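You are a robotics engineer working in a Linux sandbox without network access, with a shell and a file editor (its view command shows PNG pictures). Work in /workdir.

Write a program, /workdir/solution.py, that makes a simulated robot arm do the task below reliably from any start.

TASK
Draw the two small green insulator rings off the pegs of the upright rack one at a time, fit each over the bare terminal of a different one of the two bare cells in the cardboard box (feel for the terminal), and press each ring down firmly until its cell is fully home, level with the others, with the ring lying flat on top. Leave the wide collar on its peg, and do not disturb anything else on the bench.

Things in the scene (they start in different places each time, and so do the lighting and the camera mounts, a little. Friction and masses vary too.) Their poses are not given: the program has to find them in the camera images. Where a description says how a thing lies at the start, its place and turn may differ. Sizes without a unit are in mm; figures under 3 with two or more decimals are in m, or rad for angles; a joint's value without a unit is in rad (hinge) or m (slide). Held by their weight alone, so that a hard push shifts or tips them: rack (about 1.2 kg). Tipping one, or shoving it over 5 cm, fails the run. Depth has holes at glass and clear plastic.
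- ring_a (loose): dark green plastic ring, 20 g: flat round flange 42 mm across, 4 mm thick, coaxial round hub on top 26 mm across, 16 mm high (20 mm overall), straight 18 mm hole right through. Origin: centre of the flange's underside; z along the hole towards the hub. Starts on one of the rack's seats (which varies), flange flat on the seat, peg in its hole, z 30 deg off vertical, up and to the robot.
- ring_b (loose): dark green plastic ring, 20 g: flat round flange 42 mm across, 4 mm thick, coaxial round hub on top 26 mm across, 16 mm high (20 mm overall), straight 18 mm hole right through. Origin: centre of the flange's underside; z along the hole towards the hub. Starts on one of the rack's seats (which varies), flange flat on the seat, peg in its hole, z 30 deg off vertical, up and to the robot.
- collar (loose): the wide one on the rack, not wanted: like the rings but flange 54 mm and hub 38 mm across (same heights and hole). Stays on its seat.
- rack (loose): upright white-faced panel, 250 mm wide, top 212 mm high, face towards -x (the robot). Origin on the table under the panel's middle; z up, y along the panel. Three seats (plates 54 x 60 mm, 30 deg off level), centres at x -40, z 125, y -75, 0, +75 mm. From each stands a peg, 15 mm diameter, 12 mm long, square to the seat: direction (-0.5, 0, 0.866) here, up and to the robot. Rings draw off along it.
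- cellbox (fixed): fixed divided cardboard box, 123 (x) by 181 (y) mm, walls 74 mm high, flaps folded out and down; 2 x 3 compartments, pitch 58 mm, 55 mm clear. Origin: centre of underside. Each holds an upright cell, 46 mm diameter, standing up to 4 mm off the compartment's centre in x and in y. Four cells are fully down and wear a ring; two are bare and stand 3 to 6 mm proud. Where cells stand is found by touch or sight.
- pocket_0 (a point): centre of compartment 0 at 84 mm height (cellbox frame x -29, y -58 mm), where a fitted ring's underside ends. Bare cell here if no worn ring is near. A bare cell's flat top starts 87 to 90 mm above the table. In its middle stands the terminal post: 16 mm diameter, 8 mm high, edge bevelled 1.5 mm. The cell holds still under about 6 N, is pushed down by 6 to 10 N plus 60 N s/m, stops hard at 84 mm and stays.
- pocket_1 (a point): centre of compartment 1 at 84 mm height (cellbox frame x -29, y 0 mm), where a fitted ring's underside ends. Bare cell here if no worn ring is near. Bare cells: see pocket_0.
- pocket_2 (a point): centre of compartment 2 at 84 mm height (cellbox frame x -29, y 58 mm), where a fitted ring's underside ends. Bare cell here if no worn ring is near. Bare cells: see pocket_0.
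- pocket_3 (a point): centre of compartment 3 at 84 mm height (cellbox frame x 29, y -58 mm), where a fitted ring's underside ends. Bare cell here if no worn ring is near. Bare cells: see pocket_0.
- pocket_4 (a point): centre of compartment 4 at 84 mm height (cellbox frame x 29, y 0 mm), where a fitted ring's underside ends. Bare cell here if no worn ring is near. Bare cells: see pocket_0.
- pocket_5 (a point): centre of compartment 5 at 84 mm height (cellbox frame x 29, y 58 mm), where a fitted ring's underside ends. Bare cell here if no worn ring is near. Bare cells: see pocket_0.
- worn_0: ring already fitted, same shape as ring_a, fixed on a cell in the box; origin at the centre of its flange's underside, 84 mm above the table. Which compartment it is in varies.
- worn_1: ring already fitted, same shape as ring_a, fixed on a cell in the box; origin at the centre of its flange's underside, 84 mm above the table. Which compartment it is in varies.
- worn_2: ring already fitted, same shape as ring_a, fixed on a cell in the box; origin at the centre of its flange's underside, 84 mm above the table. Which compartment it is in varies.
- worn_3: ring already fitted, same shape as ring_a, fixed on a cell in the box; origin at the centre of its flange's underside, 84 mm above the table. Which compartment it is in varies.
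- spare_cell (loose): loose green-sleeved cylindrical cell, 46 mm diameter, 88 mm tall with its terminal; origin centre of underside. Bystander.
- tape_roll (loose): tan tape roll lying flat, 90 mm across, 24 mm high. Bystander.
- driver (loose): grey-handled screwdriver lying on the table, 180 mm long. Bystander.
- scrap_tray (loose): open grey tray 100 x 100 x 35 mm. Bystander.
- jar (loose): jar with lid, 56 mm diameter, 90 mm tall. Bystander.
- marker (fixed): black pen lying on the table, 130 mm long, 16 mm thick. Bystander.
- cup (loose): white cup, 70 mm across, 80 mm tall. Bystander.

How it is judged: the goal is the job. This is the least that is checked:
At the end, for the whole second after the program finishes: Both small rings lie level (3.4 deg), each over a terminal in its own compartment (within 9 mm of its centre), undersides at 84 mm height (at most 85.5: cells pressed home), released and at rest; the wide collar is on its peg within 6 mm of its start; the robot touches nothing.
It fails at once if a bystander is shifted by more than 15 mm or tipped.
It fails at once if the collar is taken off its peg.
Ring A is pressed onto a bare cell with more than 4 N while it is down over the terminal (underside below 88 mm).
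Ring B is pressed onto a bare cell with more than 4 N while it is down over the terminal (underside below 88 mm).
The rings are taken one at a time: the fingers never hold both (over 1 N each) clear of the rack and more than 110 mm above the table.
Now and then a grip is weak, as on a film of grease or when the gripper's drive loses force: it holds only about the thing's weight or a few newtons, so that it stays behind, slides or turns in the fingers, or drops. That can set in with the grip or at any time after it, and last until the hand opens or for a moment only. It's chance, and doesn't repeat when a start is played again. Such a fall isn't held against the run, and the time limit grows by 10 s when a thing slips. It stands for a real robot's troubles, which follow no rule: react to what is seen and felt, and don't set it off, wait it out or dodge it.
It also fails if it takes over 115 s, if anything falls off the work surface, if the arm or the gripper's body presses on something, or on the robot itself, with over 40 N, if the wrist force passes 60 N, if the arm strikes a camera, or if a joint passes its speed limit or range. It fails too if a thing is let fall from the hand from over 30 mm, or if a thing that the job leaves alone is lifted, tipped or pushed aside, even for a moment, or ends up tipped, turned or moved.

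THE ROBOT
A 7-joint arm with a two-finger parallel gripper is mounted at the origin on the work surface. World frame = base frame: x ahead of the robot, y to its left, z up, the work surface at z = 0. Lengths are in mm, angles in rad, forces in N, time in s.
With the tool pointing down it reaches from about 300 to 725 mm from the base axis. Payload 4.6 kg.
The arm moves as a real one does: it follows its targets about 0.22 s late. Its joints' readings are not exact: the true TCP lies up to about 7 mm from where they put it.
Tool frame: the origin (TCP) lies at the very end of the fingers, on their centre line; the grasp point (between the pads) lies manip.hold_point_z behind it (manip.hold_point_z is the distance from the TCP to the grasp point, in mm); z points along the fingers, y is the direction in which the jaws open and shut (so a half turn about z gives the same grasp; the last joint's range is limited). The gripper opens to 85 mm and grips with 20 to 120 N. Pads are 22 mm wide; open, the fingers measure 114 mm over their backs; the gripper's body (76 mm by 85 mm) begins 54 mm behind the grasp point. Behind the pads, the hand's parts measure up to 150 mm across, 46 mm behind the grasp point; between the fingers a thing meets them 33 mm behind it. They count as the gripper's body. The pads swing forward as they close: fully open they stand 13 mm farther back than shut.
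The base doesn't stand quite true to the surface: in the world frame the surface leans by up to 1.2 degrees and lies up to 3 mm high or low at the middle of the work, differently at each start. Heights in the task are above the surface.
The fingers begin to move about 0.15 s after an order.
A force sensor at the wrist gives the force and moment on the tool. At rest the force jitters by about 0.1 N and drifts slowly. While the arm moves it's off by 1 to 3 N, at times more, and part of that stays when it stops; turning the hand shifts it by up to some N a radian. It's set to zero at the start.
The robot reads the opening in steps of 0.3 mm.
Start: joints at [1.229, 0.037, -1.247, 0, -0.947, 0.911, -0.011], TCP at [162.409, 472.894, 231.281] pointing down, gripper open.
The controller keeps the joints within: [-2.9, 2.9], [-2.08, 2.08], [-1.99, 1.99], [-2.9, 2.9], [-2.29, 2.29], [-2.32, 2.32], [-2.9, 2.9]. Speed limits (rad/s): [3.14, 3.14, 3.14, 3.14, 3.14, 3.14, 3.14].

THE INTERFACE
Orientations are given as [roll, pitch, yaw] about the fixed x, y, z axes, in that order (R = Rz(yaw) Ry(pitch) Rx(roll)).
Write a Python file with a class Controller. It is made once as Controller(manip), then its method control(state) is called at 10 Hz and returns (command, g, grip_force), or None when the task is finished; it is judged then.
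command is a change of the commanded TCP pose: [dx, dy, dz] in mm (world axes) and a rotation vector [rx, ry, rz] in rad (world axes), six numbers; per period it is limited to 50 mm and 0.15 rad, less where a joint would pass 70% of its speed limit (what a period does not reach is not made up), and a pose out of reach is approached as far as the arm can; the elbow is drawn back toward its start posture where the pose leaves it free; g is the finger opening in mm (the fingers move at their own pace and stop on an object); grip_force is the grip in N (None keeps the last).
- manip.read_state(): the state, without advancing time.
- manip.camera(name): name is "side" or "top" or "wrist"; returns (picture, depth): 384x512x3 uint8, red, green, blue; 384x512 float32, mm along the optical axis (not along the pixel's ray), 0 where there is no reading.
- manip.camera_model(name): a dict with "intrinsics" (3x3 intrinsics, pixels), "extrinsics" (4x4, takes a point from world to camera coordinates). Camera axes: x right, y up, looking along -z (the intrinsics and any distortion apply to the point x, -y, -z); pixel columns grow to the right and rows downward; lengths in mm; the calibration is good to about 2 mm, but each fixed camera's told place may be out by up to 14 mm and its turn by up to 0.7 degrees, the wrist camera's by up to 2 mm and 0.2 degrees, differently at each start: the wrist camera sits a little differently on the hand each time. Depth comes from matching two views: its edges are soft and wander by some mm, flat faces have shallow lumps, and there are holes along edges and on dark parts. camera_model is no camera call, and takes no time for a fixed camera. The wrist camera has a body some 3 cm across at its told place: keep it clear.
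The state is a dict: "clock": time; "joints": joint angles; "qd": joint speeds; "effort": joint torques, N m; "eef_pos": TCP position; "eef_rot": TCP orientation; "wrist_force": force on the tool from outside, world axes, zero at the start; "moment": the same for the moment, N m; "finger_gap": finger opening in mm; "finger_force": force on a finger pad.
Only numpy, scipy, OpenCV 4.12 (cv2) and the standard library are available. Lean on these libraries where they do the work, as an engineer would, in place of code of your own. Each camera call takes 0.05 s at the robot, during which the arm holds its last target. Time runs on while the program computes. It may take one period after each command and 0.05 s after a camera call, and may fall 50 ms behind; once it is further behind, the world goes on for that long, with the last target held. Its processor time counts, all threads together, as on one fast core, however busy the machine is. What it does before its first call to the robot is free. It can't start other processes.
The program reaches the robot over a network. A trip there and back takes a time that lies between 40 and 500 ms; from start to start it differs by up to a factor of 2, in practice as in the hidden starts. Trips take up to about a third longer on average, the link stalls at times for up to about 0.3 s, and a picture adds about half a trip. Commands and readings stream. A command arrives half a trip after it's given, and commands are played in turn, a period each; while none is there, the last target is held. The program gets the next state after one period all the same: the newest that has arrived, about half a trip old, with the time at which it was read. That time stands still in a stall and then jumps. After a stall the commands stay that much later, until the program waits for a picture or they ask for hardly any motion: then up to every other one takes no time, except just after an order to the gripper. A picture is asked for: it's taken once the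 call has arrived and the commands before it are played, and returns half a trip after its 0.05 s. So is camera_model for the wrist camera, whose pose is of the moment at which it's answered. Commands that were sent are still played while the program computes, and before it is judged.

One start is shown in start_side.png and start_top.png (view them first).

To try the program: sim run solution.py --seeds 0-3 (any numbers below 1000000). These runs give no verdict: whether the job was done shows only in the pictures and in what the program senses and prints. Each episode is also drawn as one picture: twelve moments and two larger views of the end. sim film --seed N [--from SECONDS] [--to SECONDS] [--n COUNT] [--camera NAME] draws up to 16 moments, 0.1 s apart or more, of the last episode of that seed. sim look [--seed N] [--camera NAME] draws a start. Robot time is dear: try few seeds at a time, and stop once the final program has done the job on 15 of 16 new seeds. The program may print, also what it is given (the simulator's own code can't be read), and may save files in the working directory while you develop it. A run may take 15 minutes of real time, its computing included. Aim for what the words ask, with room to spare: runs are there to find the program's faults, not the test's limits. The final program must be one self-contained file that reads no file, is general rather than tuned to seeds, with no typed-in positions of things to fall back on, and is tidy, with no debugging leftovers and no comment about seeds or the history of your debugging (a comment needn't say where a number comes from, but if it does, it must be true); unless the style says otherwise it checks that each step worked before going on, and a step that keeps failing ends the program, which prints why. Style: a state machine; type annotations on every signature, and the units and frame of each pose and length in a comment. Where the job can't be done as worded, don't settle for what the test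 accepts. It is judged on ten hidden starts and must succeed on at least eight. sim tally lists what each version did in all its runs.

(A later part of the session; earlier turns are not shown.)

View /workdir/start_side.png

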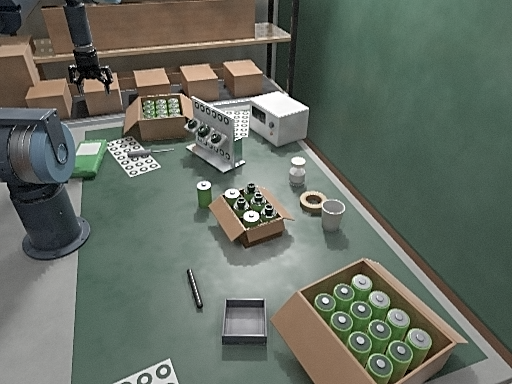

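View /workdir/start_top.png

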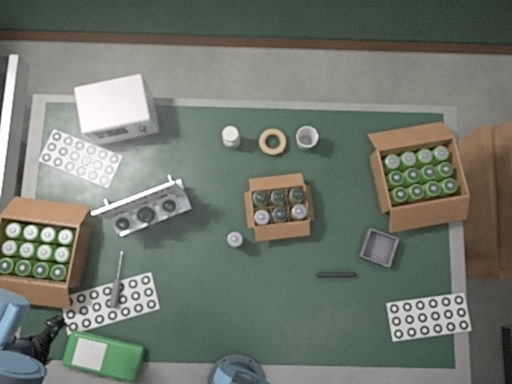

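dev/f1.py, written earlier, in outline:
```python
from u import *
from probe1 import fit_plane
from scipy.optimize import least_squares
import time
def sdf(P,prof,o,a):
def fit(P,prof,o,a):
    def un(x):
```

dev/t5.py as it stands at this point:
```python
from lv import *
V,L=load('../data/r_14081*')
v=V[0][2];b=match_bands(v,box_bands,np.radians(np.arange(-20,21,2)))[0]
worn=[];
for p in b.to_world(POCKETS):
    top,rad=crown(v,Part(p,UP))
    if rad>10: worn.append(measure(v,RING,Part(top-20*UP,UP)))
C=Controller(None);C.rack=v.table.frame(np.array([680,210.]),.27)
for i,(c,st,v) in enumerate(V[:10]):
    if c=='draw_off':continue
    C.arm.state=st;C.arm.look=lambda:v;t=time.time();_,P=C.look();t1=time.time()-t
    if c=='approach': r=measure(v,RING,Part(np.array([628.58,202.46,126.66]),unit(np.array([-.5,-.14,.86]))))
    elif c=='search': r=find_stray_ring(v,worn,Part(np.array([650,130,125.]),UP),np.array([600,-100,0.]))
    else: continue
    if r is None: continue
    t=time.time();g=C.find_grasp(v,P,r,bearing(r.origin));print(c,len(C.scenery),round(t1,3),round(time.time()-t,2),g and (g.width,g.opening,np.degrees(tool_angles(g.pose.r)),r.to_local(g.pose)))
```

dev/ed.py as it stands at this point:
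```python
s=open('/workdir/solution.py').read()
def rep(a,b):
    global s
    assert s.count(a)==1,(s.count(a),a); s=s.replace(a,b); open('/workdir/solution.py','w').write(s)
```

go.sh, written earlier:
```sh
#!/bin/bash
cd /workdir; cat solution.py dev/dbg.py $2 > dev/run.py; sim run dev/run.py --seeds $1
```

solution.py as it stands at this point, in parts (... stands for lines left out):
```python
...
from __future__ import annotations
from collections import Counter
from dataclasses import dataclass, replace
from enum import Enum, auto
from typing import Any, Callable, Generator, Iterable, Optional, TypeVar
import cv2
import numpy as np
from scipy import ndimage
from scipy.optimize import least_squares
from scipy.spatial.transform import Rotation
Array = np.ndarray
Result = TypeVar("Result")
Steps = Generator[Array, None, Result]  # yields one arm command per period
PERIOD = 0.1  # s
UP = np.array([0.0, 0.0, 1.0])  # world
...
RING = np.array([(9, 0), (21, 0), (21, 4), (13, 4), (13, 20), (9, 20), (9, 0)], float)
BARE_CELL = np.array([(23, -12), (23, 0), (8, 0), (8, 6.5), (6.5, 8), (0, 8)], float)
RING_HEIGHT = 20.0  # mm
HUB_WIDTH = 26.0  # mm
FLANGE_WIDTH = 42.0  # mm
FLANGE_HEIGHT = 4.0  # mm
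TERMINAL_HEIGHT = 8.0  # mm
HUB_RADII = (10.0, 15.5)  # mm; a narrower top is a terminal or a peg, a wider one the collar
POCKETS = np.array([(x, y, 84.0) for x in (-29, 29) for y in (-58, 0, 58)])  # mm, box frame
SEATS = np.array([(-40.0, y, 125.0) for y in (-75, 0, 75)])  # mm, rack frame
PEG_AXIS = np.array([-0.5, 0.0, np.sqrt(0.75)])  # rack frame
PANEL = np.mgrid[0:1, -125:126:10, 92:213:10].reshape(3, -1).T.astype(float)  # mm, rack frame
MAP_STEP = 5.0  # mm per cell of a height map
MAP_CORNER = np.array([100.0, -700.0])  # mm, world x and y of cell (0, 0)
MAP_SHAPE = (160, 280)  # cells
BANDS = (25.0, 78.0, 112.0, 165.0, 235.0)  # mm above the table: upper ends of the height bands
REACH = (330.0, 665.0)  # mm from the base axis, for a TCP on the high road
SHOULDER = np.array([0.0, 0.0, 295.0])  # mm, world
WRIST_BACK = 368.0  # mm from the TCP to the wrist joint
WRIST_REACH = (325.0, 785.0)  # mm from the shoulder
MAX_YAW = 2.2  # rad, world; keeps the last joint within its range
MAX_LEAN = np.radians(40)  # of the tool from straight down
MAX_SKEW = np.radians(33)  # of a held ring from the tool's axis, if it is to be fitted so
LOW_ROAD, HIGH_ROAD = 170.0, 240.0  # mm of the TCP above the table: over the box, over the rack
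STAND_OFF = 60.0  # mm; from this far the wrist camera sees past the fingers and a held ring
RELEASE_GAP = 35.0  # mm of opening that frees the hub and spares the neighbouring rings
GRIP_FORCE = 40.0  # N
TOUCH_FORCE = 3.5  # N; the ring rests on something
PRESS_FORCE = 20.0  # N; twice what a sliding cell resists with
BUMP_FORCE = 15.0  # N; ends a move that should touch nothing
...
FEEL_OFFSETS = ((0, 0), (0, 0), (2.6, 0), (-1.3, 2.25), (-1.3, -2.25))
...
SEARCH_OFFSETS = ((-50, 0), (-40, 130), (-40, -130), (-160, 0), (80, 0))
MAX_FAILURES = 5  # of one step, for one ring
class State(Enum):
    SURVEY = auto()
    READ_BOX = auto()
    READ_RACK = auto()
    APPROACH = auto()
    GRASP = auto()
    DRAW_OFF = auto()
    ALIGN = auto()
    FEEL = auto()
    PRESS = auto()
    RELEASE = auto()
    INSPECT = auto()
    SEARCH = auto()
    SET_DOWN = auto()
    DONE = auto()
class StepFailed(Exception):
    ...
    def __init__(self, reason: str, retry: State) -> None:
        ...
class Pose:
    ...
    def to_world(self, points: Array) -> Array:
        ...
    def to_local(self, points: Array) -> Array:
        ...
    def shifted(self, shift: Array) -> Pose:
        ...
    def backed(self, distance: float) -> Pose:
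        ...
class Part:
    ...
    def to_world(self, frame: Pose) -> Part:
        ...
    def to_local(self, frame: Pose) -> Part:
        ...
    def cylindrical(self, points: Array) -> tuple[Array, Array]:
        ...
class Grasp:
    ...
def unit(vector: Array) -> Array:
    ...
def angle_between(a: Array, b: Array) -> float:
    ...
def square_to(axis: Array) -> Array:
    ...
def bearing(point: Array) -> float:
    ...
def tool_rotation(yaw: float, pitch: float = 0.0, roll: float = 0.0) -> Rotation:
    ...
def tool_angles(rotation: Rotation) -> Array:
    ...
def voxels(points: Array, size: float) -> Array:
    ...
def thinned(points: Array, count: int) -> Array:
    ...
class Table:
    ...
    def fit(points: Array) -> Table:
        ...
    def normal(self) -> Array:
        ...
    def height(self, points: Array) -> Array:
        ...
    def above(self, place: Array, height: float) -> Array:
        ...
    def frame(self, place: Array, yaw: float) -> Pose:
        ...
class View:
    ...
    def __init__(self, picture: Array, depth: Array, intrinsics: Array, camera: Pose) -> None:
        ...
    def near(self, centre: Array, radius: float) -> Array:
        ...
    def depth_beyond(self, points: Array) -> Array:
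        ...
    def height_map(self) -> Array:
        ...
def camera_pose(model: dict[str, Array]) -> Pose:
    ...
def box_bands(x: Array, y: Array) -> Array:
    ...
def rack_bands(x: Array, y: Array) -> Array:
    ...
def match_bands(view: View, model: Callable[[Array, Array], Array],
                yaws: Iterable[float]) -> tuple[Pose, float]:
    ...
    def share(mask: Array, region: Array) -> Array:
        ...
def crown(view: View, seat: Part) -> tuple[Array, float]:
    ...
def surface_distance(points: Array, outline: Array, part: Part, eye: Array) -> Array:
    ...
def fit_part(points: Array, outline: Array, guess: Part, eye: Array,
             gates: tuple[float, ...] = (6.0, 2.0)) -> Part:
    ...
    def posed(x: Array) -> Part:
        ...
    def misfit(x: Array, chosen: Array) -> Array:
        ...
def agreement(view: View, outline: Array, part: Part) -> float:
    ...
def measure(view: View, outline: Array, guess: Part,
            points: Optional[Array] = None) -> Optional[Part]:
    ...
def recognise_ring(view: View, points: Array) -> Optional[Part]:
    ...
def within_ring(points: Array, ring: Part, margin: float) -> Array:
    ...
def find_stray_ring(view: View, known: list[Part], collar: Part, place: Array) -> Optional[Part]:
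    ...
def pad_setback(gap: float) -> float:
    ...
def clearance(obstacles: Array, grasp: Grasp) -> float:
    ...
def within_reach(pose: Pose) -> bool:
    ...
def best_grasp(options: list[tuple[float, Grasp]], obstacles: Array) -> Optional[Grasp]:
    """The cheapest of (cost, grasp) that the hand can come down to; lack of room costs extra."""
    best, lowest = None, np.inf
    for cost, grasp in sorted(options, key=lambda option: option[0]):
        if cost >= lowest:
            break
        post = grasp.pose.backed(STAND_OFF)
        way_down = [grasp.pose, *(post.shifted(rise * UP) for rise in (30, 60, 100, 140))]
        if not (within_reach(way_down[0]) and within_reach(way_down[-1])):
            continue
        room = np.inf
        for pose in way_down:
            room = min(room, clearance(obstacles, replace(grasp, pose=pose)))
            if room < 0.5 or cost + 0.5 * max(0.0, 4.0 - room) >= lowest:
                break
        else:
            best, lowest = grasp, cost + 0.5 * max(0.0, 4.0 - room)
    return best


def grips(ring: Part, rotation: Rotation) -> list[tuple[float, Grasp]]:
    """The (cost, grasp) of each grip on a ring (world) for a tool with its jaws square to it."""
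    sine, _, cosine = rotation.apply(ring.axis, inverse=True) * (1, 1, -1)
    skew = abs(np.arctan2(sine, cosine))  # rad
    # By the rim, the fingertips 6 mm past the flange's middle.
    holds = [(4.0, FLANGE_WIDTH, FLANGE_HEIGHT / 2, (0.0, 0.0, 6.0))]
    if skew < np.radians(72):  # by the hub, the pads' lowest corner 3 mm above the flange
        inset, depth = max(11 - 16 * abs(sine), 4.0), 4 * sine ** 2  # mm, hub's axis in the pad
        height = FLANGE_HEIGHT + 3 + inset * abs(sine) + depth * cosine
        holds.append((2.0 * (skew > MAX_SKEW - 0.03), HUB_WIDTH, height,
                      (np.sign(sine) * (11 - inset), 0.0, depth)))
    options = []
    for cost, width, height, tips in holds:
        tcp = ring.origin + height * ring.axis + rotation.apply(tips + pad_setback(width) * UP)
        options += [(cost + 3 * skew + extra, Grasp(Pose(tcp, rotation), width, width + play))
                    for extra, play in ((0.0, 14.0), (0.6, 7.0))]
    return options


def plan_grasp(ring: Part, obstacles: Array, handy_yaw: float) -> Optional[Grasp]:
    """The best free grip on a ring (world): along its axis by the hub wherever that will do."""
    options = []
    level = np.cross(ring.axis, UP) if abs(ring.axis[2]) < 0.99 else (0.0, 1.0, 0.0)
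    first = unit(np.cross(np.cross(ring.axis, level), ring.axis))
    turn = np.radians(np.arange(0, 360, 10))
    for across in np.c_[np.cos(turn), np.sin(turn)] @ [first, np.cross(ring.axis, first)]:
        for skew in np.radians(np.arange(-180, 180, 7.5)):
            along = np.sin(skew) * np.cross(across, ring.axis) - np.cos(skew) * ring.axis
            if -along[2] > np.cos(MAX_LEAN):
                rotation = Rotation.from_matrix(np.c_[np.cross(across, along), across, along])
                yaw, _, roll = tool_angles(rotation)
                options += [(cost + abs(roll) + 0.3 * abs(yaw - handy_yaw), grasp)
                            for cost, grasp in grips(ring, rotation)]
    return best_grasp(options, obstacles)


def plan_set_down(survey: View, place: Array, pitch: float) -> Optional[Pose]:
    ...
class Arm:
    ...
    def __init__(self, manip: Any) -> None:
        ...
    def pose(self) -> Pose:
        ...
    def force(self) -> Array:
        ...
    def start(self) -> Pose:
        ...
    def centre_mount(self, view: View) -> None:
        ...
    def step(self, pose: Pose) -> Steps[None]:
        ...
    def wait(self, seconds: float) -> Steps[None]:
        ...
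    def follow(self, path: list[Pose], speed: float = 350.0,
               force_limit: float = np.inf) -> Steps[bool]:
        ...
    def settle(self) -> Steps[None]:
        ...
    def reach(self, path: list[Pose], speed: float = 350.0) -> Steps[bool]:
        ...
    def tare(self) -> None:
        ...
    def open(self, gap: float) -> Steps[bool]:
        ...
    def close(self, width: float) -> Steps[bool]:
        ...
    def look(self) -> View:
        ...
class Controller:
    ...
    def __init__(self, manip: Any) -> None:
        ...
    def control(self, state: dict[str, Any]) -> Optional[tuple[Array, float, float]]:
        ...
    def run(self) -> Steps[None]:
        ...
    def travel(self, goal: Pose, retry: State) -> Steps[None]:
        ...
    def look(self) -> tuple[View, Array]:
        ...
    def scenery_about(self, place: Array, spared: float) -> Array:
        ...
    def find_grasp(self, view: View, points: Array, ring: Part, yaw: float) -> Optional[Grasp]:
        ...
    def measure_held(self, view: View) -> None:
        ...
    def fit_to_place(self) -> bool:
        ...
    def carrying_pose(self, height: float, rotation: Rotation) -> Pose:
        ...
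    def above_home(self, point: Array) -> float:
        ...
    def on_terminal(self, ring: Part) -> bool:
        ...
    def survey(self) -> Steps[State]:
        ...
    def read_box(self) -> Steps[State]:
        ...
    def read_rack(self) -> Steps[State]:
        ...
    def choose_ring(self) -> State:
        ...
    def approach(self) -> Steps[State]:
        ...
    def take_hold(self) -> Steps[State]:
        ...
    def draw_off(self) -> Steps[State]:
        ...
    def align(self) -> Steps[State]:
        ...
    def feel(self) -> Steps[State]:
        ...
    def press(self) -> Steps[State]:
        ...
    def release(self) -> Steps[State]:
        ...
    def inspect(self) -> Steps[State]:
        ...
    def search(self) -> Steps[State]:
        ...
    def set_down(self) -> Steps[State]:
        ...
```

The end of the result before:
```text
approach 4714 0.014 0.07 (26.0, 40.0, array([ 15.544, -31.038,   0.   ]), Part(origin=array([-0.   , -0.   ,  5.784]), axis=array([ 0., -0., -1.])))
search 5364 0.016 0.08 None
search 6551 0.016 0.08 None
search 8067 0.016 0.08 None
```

```bash
cd /workdir/dev; cat >> t5.py <<'E'
import solution
def spy(options,obst):
    res=[(clearance(obst,g),within_reach(g.pose),within_reach(g.pose.backed(60).shifted(140*UP)),c,g) for c,g in options]
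    res.sort(key=lambda x:-x[0])
    for room,a,b,c,g in res[:25]:print(round(room,1),a,b,round(c,1),g.width,g.opening,np.degrees(tool_angles(g.pose.r)),np.degrees(angle_between(r.to_local(g.pose).axis,-UP)).round())
solution.best_grasp=spy
C.find_grasp(v,P,r,0)
c,st,v=V[6];r=find_stray_ring(v,worn,Part(np.array([650,130,125.]),UP),np.array([600,-100,0.]))
from f1 import draw
big=cv2.resize(v.picture[...,::-1],None,fx=8,fy=8,interpolation=cv2.INTER_CUBIC);E=np.eye(4);E[:3,:3]=v.camera.r.as_matrix();E[:3,3]=v.camera.p
draw(big,dict(intrinsics=v.intrinsics,extrinsics=np.linalg.inv(E)),r.origin,r.axis,[(21,0),(21,4),(13,20)],8)
h=cv2.resize(col(v.table.height(v.grid),60,110,v.valid),None,fx=8,fy=8,interpolation=0)
cv2.imwrite('../m.png',np.hstack([big[800:1700,2200:3100],h[800:1700,2200:3100]]))
E
python3 t5.py
```

View /workdir/m.png

```text
approach 4714 0.013 0.07 (26.0, 40.0, array([ 15.544, -31.038,   0.   ]), Part(origin=array([-0.   , -0.   ,  5.784]), axis=array([ 0., -0., -1.])))
search 5364 0.014 0.08 None
search 6551 0.016 0.09 None
search 8067 0.014 0.09 None
-3.6 False False 6.2 26.0 33.0 [-142.388  -11.399  -26.578] 45.0
-3.6 False False 5.6 26.0 33.0 [37.612 11.399 26.578] 45.0
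-4.0 False False 6.4 26.0 40.0 [-163.529    6.195    0.   ] 68.0
-4.0 False False 7.0 26.0 33.0 [-163.529    6.195    0.   ] 68.0
-4.0 True True 5.6 26.0 40.0 [16.471 -6.195  0.   ] 68.0
-4.0 True True 6.2 26.0 33.0 [16.471 -6.195  0.   ] 68.0
-4.0 True True 5.8 26.0 33.0 [16.471  1.305  0.   ] 60.0
-4.0 False False 6.6 26.0 33.0 [-163.529   -1.305    0.   ] 60.0
-4.1 False False 6.0 26.0 40.0 [-163.529   -1.305    0.   ] 60.0
-4.1 True True 5.2 26.0 40.0 [16.471  1.305  0.   ] 60.0
-4.1 False False 5.0 26.0 40.0 [37.612 11.399 26.578] 45.0
-4.1 False False 5.6 26.0 40.0 [-142.388  -11.399  -26.578] 45.0
-4.1 False False 7.2 26.0 33.0 [-167.364    6.489    8.818] 68.0
-4.1 True True 6.4 26.0 33.0 [12.636 -6.489 -8.818] 68.0
-4.1 False False 6.8 26.0 33.0 [-168.511   -0.923    8.763] 60.0
-4.1 True True 6.0 26.0 33.0 [11.489  0.923 -8.763] 60.0
-4.2 False False 2.8 26.0 40.0 [-135.065  -24.697  -28.865] 30.0
-4.2 False False 3.4 26.0 33.0 [-135.065  -24.697  -28.865] 30.0
-4.2 False False 2.3 26.0 40.0 [44.935 24.697 28.865] 30.0
-4.2 False False 2.9 26.0 33.0 [44.935 24.697 28.865] 30.0
-4.2 False False 5.6 26.0 40.0 [-163.529   -8.805   -0.   ] 53.0
-4.2 False False 6.2 26.0 33.0 [-163.529   -8.805   -0.   ] 53.0
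-4.2 True False 4.8 26.0 40.0 [16.471  8.805 -0.   ] 53.0
-4.2 True False 5.4 26.0 33.0 [16.471  8.805 -0.   ] 53.0
-4.3 False False 6.0 26.0 40.0 [-145.747   -4.676  -26.108] 53.0
```

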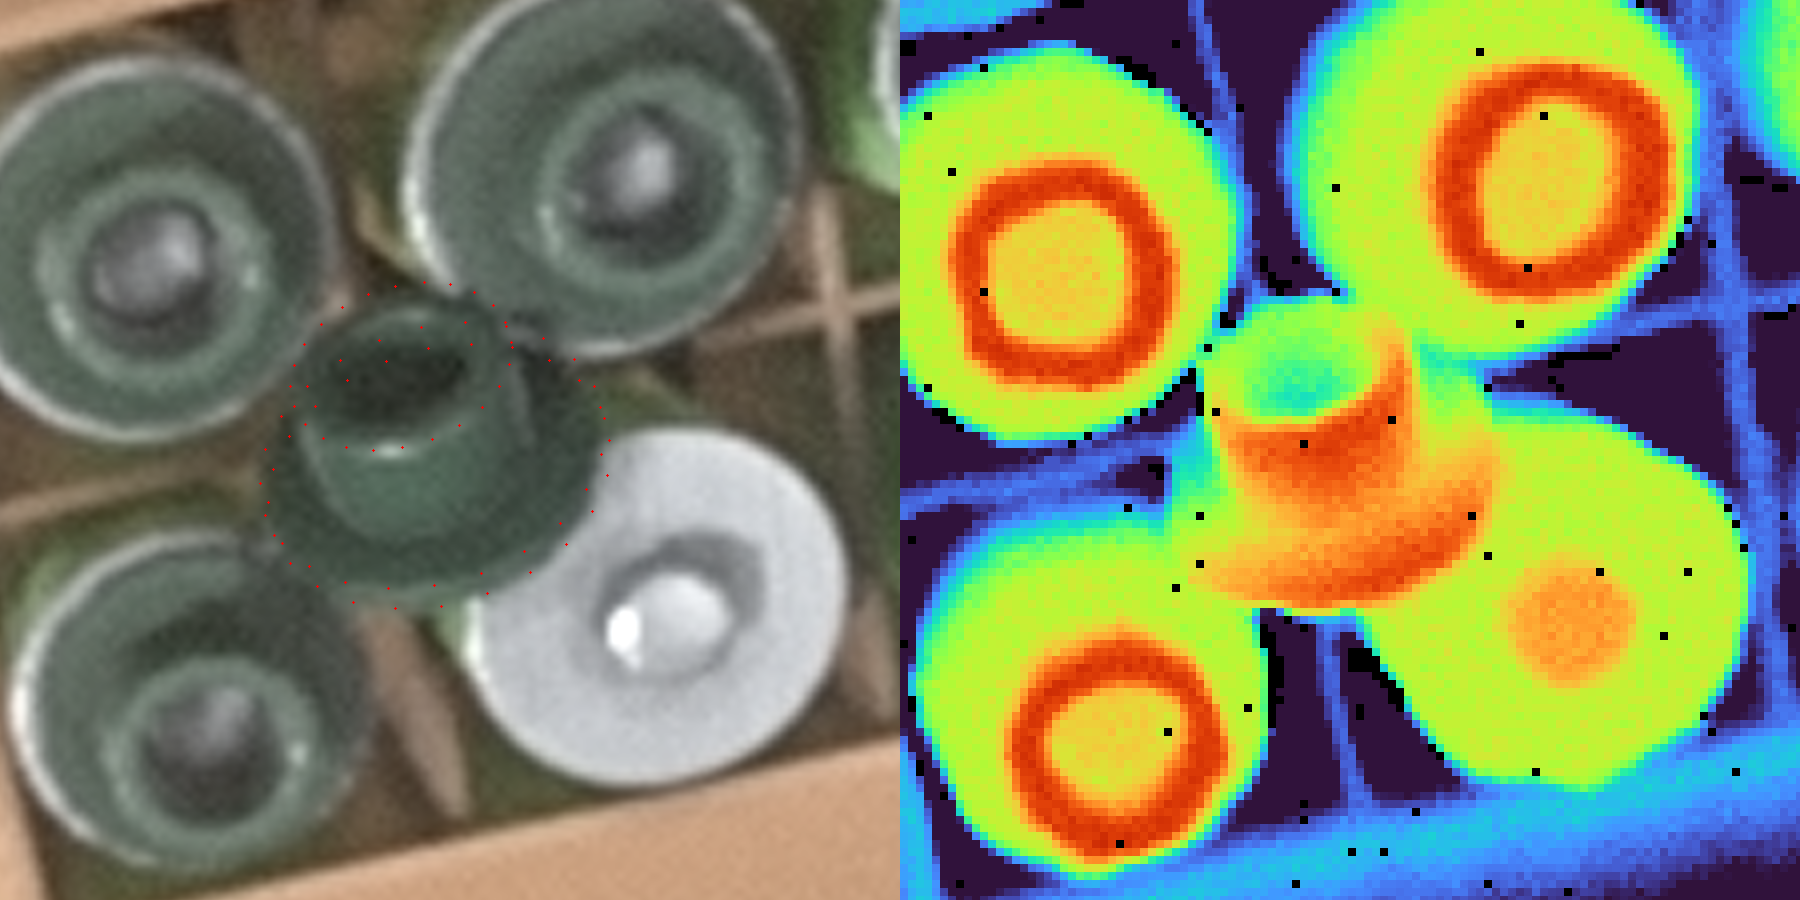

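```bash
cd /workdir/dev; python3 - <<'E'
import ed
from ed import rep
def between(a,b,new):
    s=ed.s;i=s.index(a);j=s.index(b,i);rep(s[i:j],new)
between('''    sine, _, cosine =''','def plan_grasp','''    matrix = rotation.as_matrix()
    sine, _, cosine = ring.axis @ matrix * (1, 1, -1)
    skew = abs(np.arctan2(sine, cosine))  # rad
    # A hold: cost, width (mm), a z on the ring's axis (mm), the fingertips from there (mm, tool).
    # By the rim: tips past the flange's middle, or where room is short only their lower corner.
    corner = np.clip(20 * matrix[2, 0], -7, 7)
    holds = [(cost, FLANGE_WIDTH, FLANGE_HEIGHT / 2, (x, 0.0, z))
             for cost, x, z in ((4.0, 0.0, 6.0), (4.8, corner, 3.5), (5.6, corner, 1.5))]
    if skew < np.radians(72):  # by the hub: the pads' lowest corner 3 mm above the flange, or more
        inset, depth = max(11 - 16 * abs(sine), 4.0), 4 * sine ** 2  # mm, hub's axis in the pad
        height = FLANGE_HEIGHT + 3 + inset * abs(sine) + depth * cosine
        holds += [(2.0 * (skew > MAX_SKEW - 0.03) + 0.3 * shy, HUB_WIDTH, height,
                   (np.sign(sine) * (11 - inset), 0.0, depth - shy)) for shy in (0.0, 3.0, 6.0)]
    options = []
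    for cost, width, height, tips in holds:
        tcp = ring.origin + height * ring.axis + matrix @ (tips + pad_setback(width) * UP)
        options += [(cost + 3 * skew + extra, Grasp(Pose(tcp, rotation), width, width + play))
                    for extra, play in ((0.0, 14.0), (0.6, 7.0))]
    return options


''')
between('''        post = grasp.pose.backed(STAND_OFF)
        way_down''','    return best\n','''        room = clearance(obstacles, grasp)
        cost += 0.5 * max(0.0, 4.0 - room)
        if room < 0.5 or cost >= lowest or not within_reach(grasp.pose):
            continue
        way_down = [grasp.pose.backed(STAND_OFF).shifted(rise * UP) for rise in (30, 60, 100, 140)]
        if within_reach(way_down[-1]) and all(
                clearance(obstacles, replace(grasp, pose=pose)) > 3 for pose in way_down):
            best, lowest = grasp, cost
''')
rep('''                yaw, _, roll = tool_angles(rotation)
                options += [(cost + abs(roll) + 0.3 * abs(yaw - handy_yaw), grasp)
                            for cost, grasp in grips(ring, rotation)]
''','''                yaw, _, roll = tool_angles(rotation)
                if within_reach(Pose(ring.origin, rotation)):
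                    options += [(cost + abs(roll) + 0.3 * abs(yaw - handy_yaw), grasp)
                                for cost, grasp in grips(ring, rotation)]
''')
rep("if room < 0.5 or cost >= lowest or not within_reach(grasp.pose):","if room < 0.5 or cost >= lowest:")
rep('''        if within_reach(way_down[-1]) and all(
''','''        if within_reach(grasp.pose) and within_reach(way_down[-1]) and all(
''')
E
python3 t5.py | head -4
cat > inj_tumble.py <<'E'
_B2=Controller
class Controller(_B2):
    # test only: tip the first ring over and let it go above the open table
    def align(s):
        if not hasattr(s,'_did'):
            s._did=1
            pitch=[1.35,1.5][int(s.box.p[0]//5)%2]
            yield from s.arm.reach([s.arm.target.shifted(60*UP),Pose(np.array([380,170,260.]),tool_rotation(.4))])
            yield from s.arm.reach([Pose(np.array([380,170,190.]),tool_rotation(.4,pitch))])
            s.arm.opening=50;s.arm.gripped=0
            yield from s.arm.wait(.8)
            yield from s.arm.reach([Pose(np.array([380,170,240.]),tool_rotation(.4))])
            raise StepFailed('test drop',State.SEARCH)
        return (yield from _B2.align(s))
E
cd ..; dev/go.sh 9-10 dev/inj_drop.py;  dev/go.sh 12-13 dev/inj_tumble.py
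```

```text
approach 4714 0.013 0.08 (26.0, 40.0, array([ 15.544, -31.038,   0.   ]), Part(origin=array([-0.   , -0.   ,  5.784]), axis=array([ 0., -0., -1.])))
search 5364 0.015 0.14 None
search 6551 0.015 0.15 None
search 8067 0.015 0.15 None
seed 9: ran (89.38 s, 9.97 s of it while the program computed)
  peaks (forces smoothed over 0.04 s; joint_speed as a share of its limit): {'wrist_N': 4.39, 'joint_speed': 0.32}
  printed:
        0.2 survey 
    /workdir/data/r_14303_635_-165.pk
        5.5 read_box [ 620.   -175.      4.24] proud [5.0, 4.3] mount [  85.08   -3.04 -141.97]
        8.7 read_rack [680.   215.     3.48]
       10.8 approach ring [628.5  202.35 126.64] [-0.49 -0.14  0.86] w 26.0/40.0 ang [ 15.57 -30.69   0.  ] q [ 0.32 -0.2  -1.71 -0.02 -0.78  0.33  0.04]
       14.7 take_hold held [-0.76  0.14  6.04] [0.09 0.  ] gap 24.6 ff 39 F [-2.4  -1.03  2.31]
       17.5 draw_off held [-1.34  0.04  5.97] [ 0.62 -0.33] gap 24.6 ff 39
       dropped at [600.56 -31.68 243.29]
    19.7 s, ALIGN: the ring slipped out of the fingers
    33.9 s, SEARCH: no ring with room to grip it is found
    47.4 s, SEARCH: no ring with room to grip it is found
    60.8 s, SEARCH: no ring with room to grip it is found
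    74.8 s, SEARCH: no ring with room to grip it is found
    87.6 s, SEARCH: no ring with room to grip it is found
    Stopped: SEARCH failed 5 times.
seed 10: ran (77.66 s, 3.03 s of it while the program computed)
  peaks (forces smoothed over 0.04 s; joint_speed as a share of its limit): {'wrist_N': 27.14, 'joint_speed': 0.33}
  printed:
        0.2 survey 
    /workdir/data/r_14303_525_-170.pk
        5.1 read_box [ 525.   -175.      5.96] proud [3.9, 5.1] mount [  85.08   -1.05 -141.94]
        8.3 read_rack [670.   140.     8.76]
       10.2 approach ring [619.8  151.14 131.52] [-0.51  0.04  0.86] w 26.0/40.0 ang [ -4.38 -30.66   0.  ] q [ 0.46 -0.21 -1.71 -0.29 -0.82  0.39  0.61]
       14.0 take_hold held [-0.53  0.33  6.  ] [ 0.08 -0.02] gap 24.6 ff 39 F [-2.62  0.18  3.76]
       16.7 draw_off held [-1.34  0.05  6.11] [ 0.68 -0.5 ] gap 24.6 ff 39
       dropped at [535.77 -38.32 243.32]
    18.7 s, ALIGN: the ring slipped out of the fingers
       22.0 search ring [564.46  72.61   6.31] [-0.01  0.04  1.  ] w 26.0/40.0 ang [  0.85 -23.26  -2.22] q [-0.22 -0.03 -1.28 -0.   -0.99  0.91 -0.01]
       25.2 approach ring [565.31  74.69   6.47] [-0.02 -0.02  1.  ] w 26.0/40.0 ang [ -0.78 -31.02   1.56] q [ 0.24 -0.23 -1.92 -0.14 -0.84  0.24  0.27]
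       29.3 take_hold held [-12.58   0.25   6.55] [28.72 -0.  ] gap 24.3 ff 39 F [ 0.2  -0.06  0.26]
       32.0 draw_off held [-11.3    0.18   7.28] [29.56 -0.73] gap 24.3 ff 39
       35.1 align held [-11.35   0.36   7.17] [29.76 -1.23] gap 24.3 ff 39
       39.3 feel  F [-0.11 -0.2  -0.04]
       44.0 press  F [-11.35   2.22  24.75] over home -0.9
       45.7 release 
    47.5 s: ring home, -0.2 mm from the others' level, leaning 0.1 deg
       47.5 inspect 
       52.0 approach ring [627.13 226.57 132.03] [-0.51  0.03  0.86] w 26.0/40.0 ang [ -3.77 -30.5    0.  ] q [ 0.61 -0.04 -1.55 -0.35 -0.87  0.37  0.76]
       57.8 take_hold held [-0.39  0.25  6.05] [ 0.06 -0.  ] gap 24.6 ff 39 F [-0.14  0.16  2.53]
       60.5 draw_off held [-0.98 -0.01  6.25] [ 0.57 -0.37] gap 24.6 ff 39
       63.7 align held [-0.97 -0.14  6.28] [0.57 0.12] gap 24.6 ff 39
       67.6 feel  F [-0.11  0.26 -0.03]
       72.5 press  F [-4.39  1.46 21.79] over home -0.7
       74.2 release 
    76.0 s: ring home, +0.2 mm from the others' level, leaning 0.1 deg
       76.0 inspect 
    Both rings are fitted and their cells are home.
seed 9 drawn, picture: /workdir/pics/film_22_9.png
seed 10 drawn, picture: /workdir/pics/film_22_10.png
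2 run
seed 12: stopped at 20.98 s: the arm or the gripper's body pressed on something with over 40 N (arm wrist2 on rack_c1) (20.98 s, 1.55 s of it while the program computed)
  peaks (forces smoothed over 0.04 s; joint_speed as a share of its limit): {'wrist_N': 6.23, 'joint_speed': 0.43}
  printed:
        0.2 survey 
    /workdir/data/r_14399_455_-270.pk
        5.1 read_box [ 455.   -280.      6.39] proud [4.3, 5.0] mount [  85.08   -2.2  -141.93]
        8.4 read_rack [670.   150.     7.46]
       10.6 approach ring [609.82  86.55 130.61] [-0.53  0.1   0.84] w 26.0/40.0 ang [-10.73 -32.37   0.  ] q [ 0.36 -0.29 -1.77 -0.28 -0.86  0.36  0.58]
       14.3 take_hold held [-0.46  0.24  6.02] [ 0.07 -0.  ] gap 24.6 ff 39 F [-2.39  0.63  4.28]
       16.9 draw_off held [-1.28  0.03  5.81] [0.72 0.03] gap 24.6 ff 39
seed 13: stopped at 22.03 s: the arm or the gripper's body pressed on something with over 40 N (arm wrist2 on rack_c1) (22.03 s, 1.56 s of it while the program computed)
  peaks (forces smoothed over 0.04 s; joint_speed as a share of its limit): {'wrist_N': 6.48, 'joint_speed': 0.4}
  printed:
        0.2 survey 
    /workdir/data/r_14399_560_-205.pk
        5.1 read_box [ 540.   -215.      5.22] proud [4.2, 4.9] mount [  85.09   -3.18 -142.  ]
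        8.1 read_rack [615.   130.     8.62]
       10.3 approach ring [559.47  63.16 131.24] [-0.51  0.04  0.86] w 26.0/40.0 ang [ -4.16 -30.91  -0.  ] q [ 0.24 -0.51 -1.91 -0.14 -0.97  0.27  0.29]
       14.0 take_hold held [-0.39  0.15  5.9 ] [ 0.05 -0.  ] gap 24.6 ff 39 F [-2.79 -1.14  5.92]
       16.6 draw_off held [-1.04  0.    5.94] [ 0.53 -0.19] gap 24.6 ff 39
seed 12 drawn, picture: /workdir/pics/film_24_12.png
seed 13 drawn, picture: /workdir/pics/film_24_13.png
2 run
```

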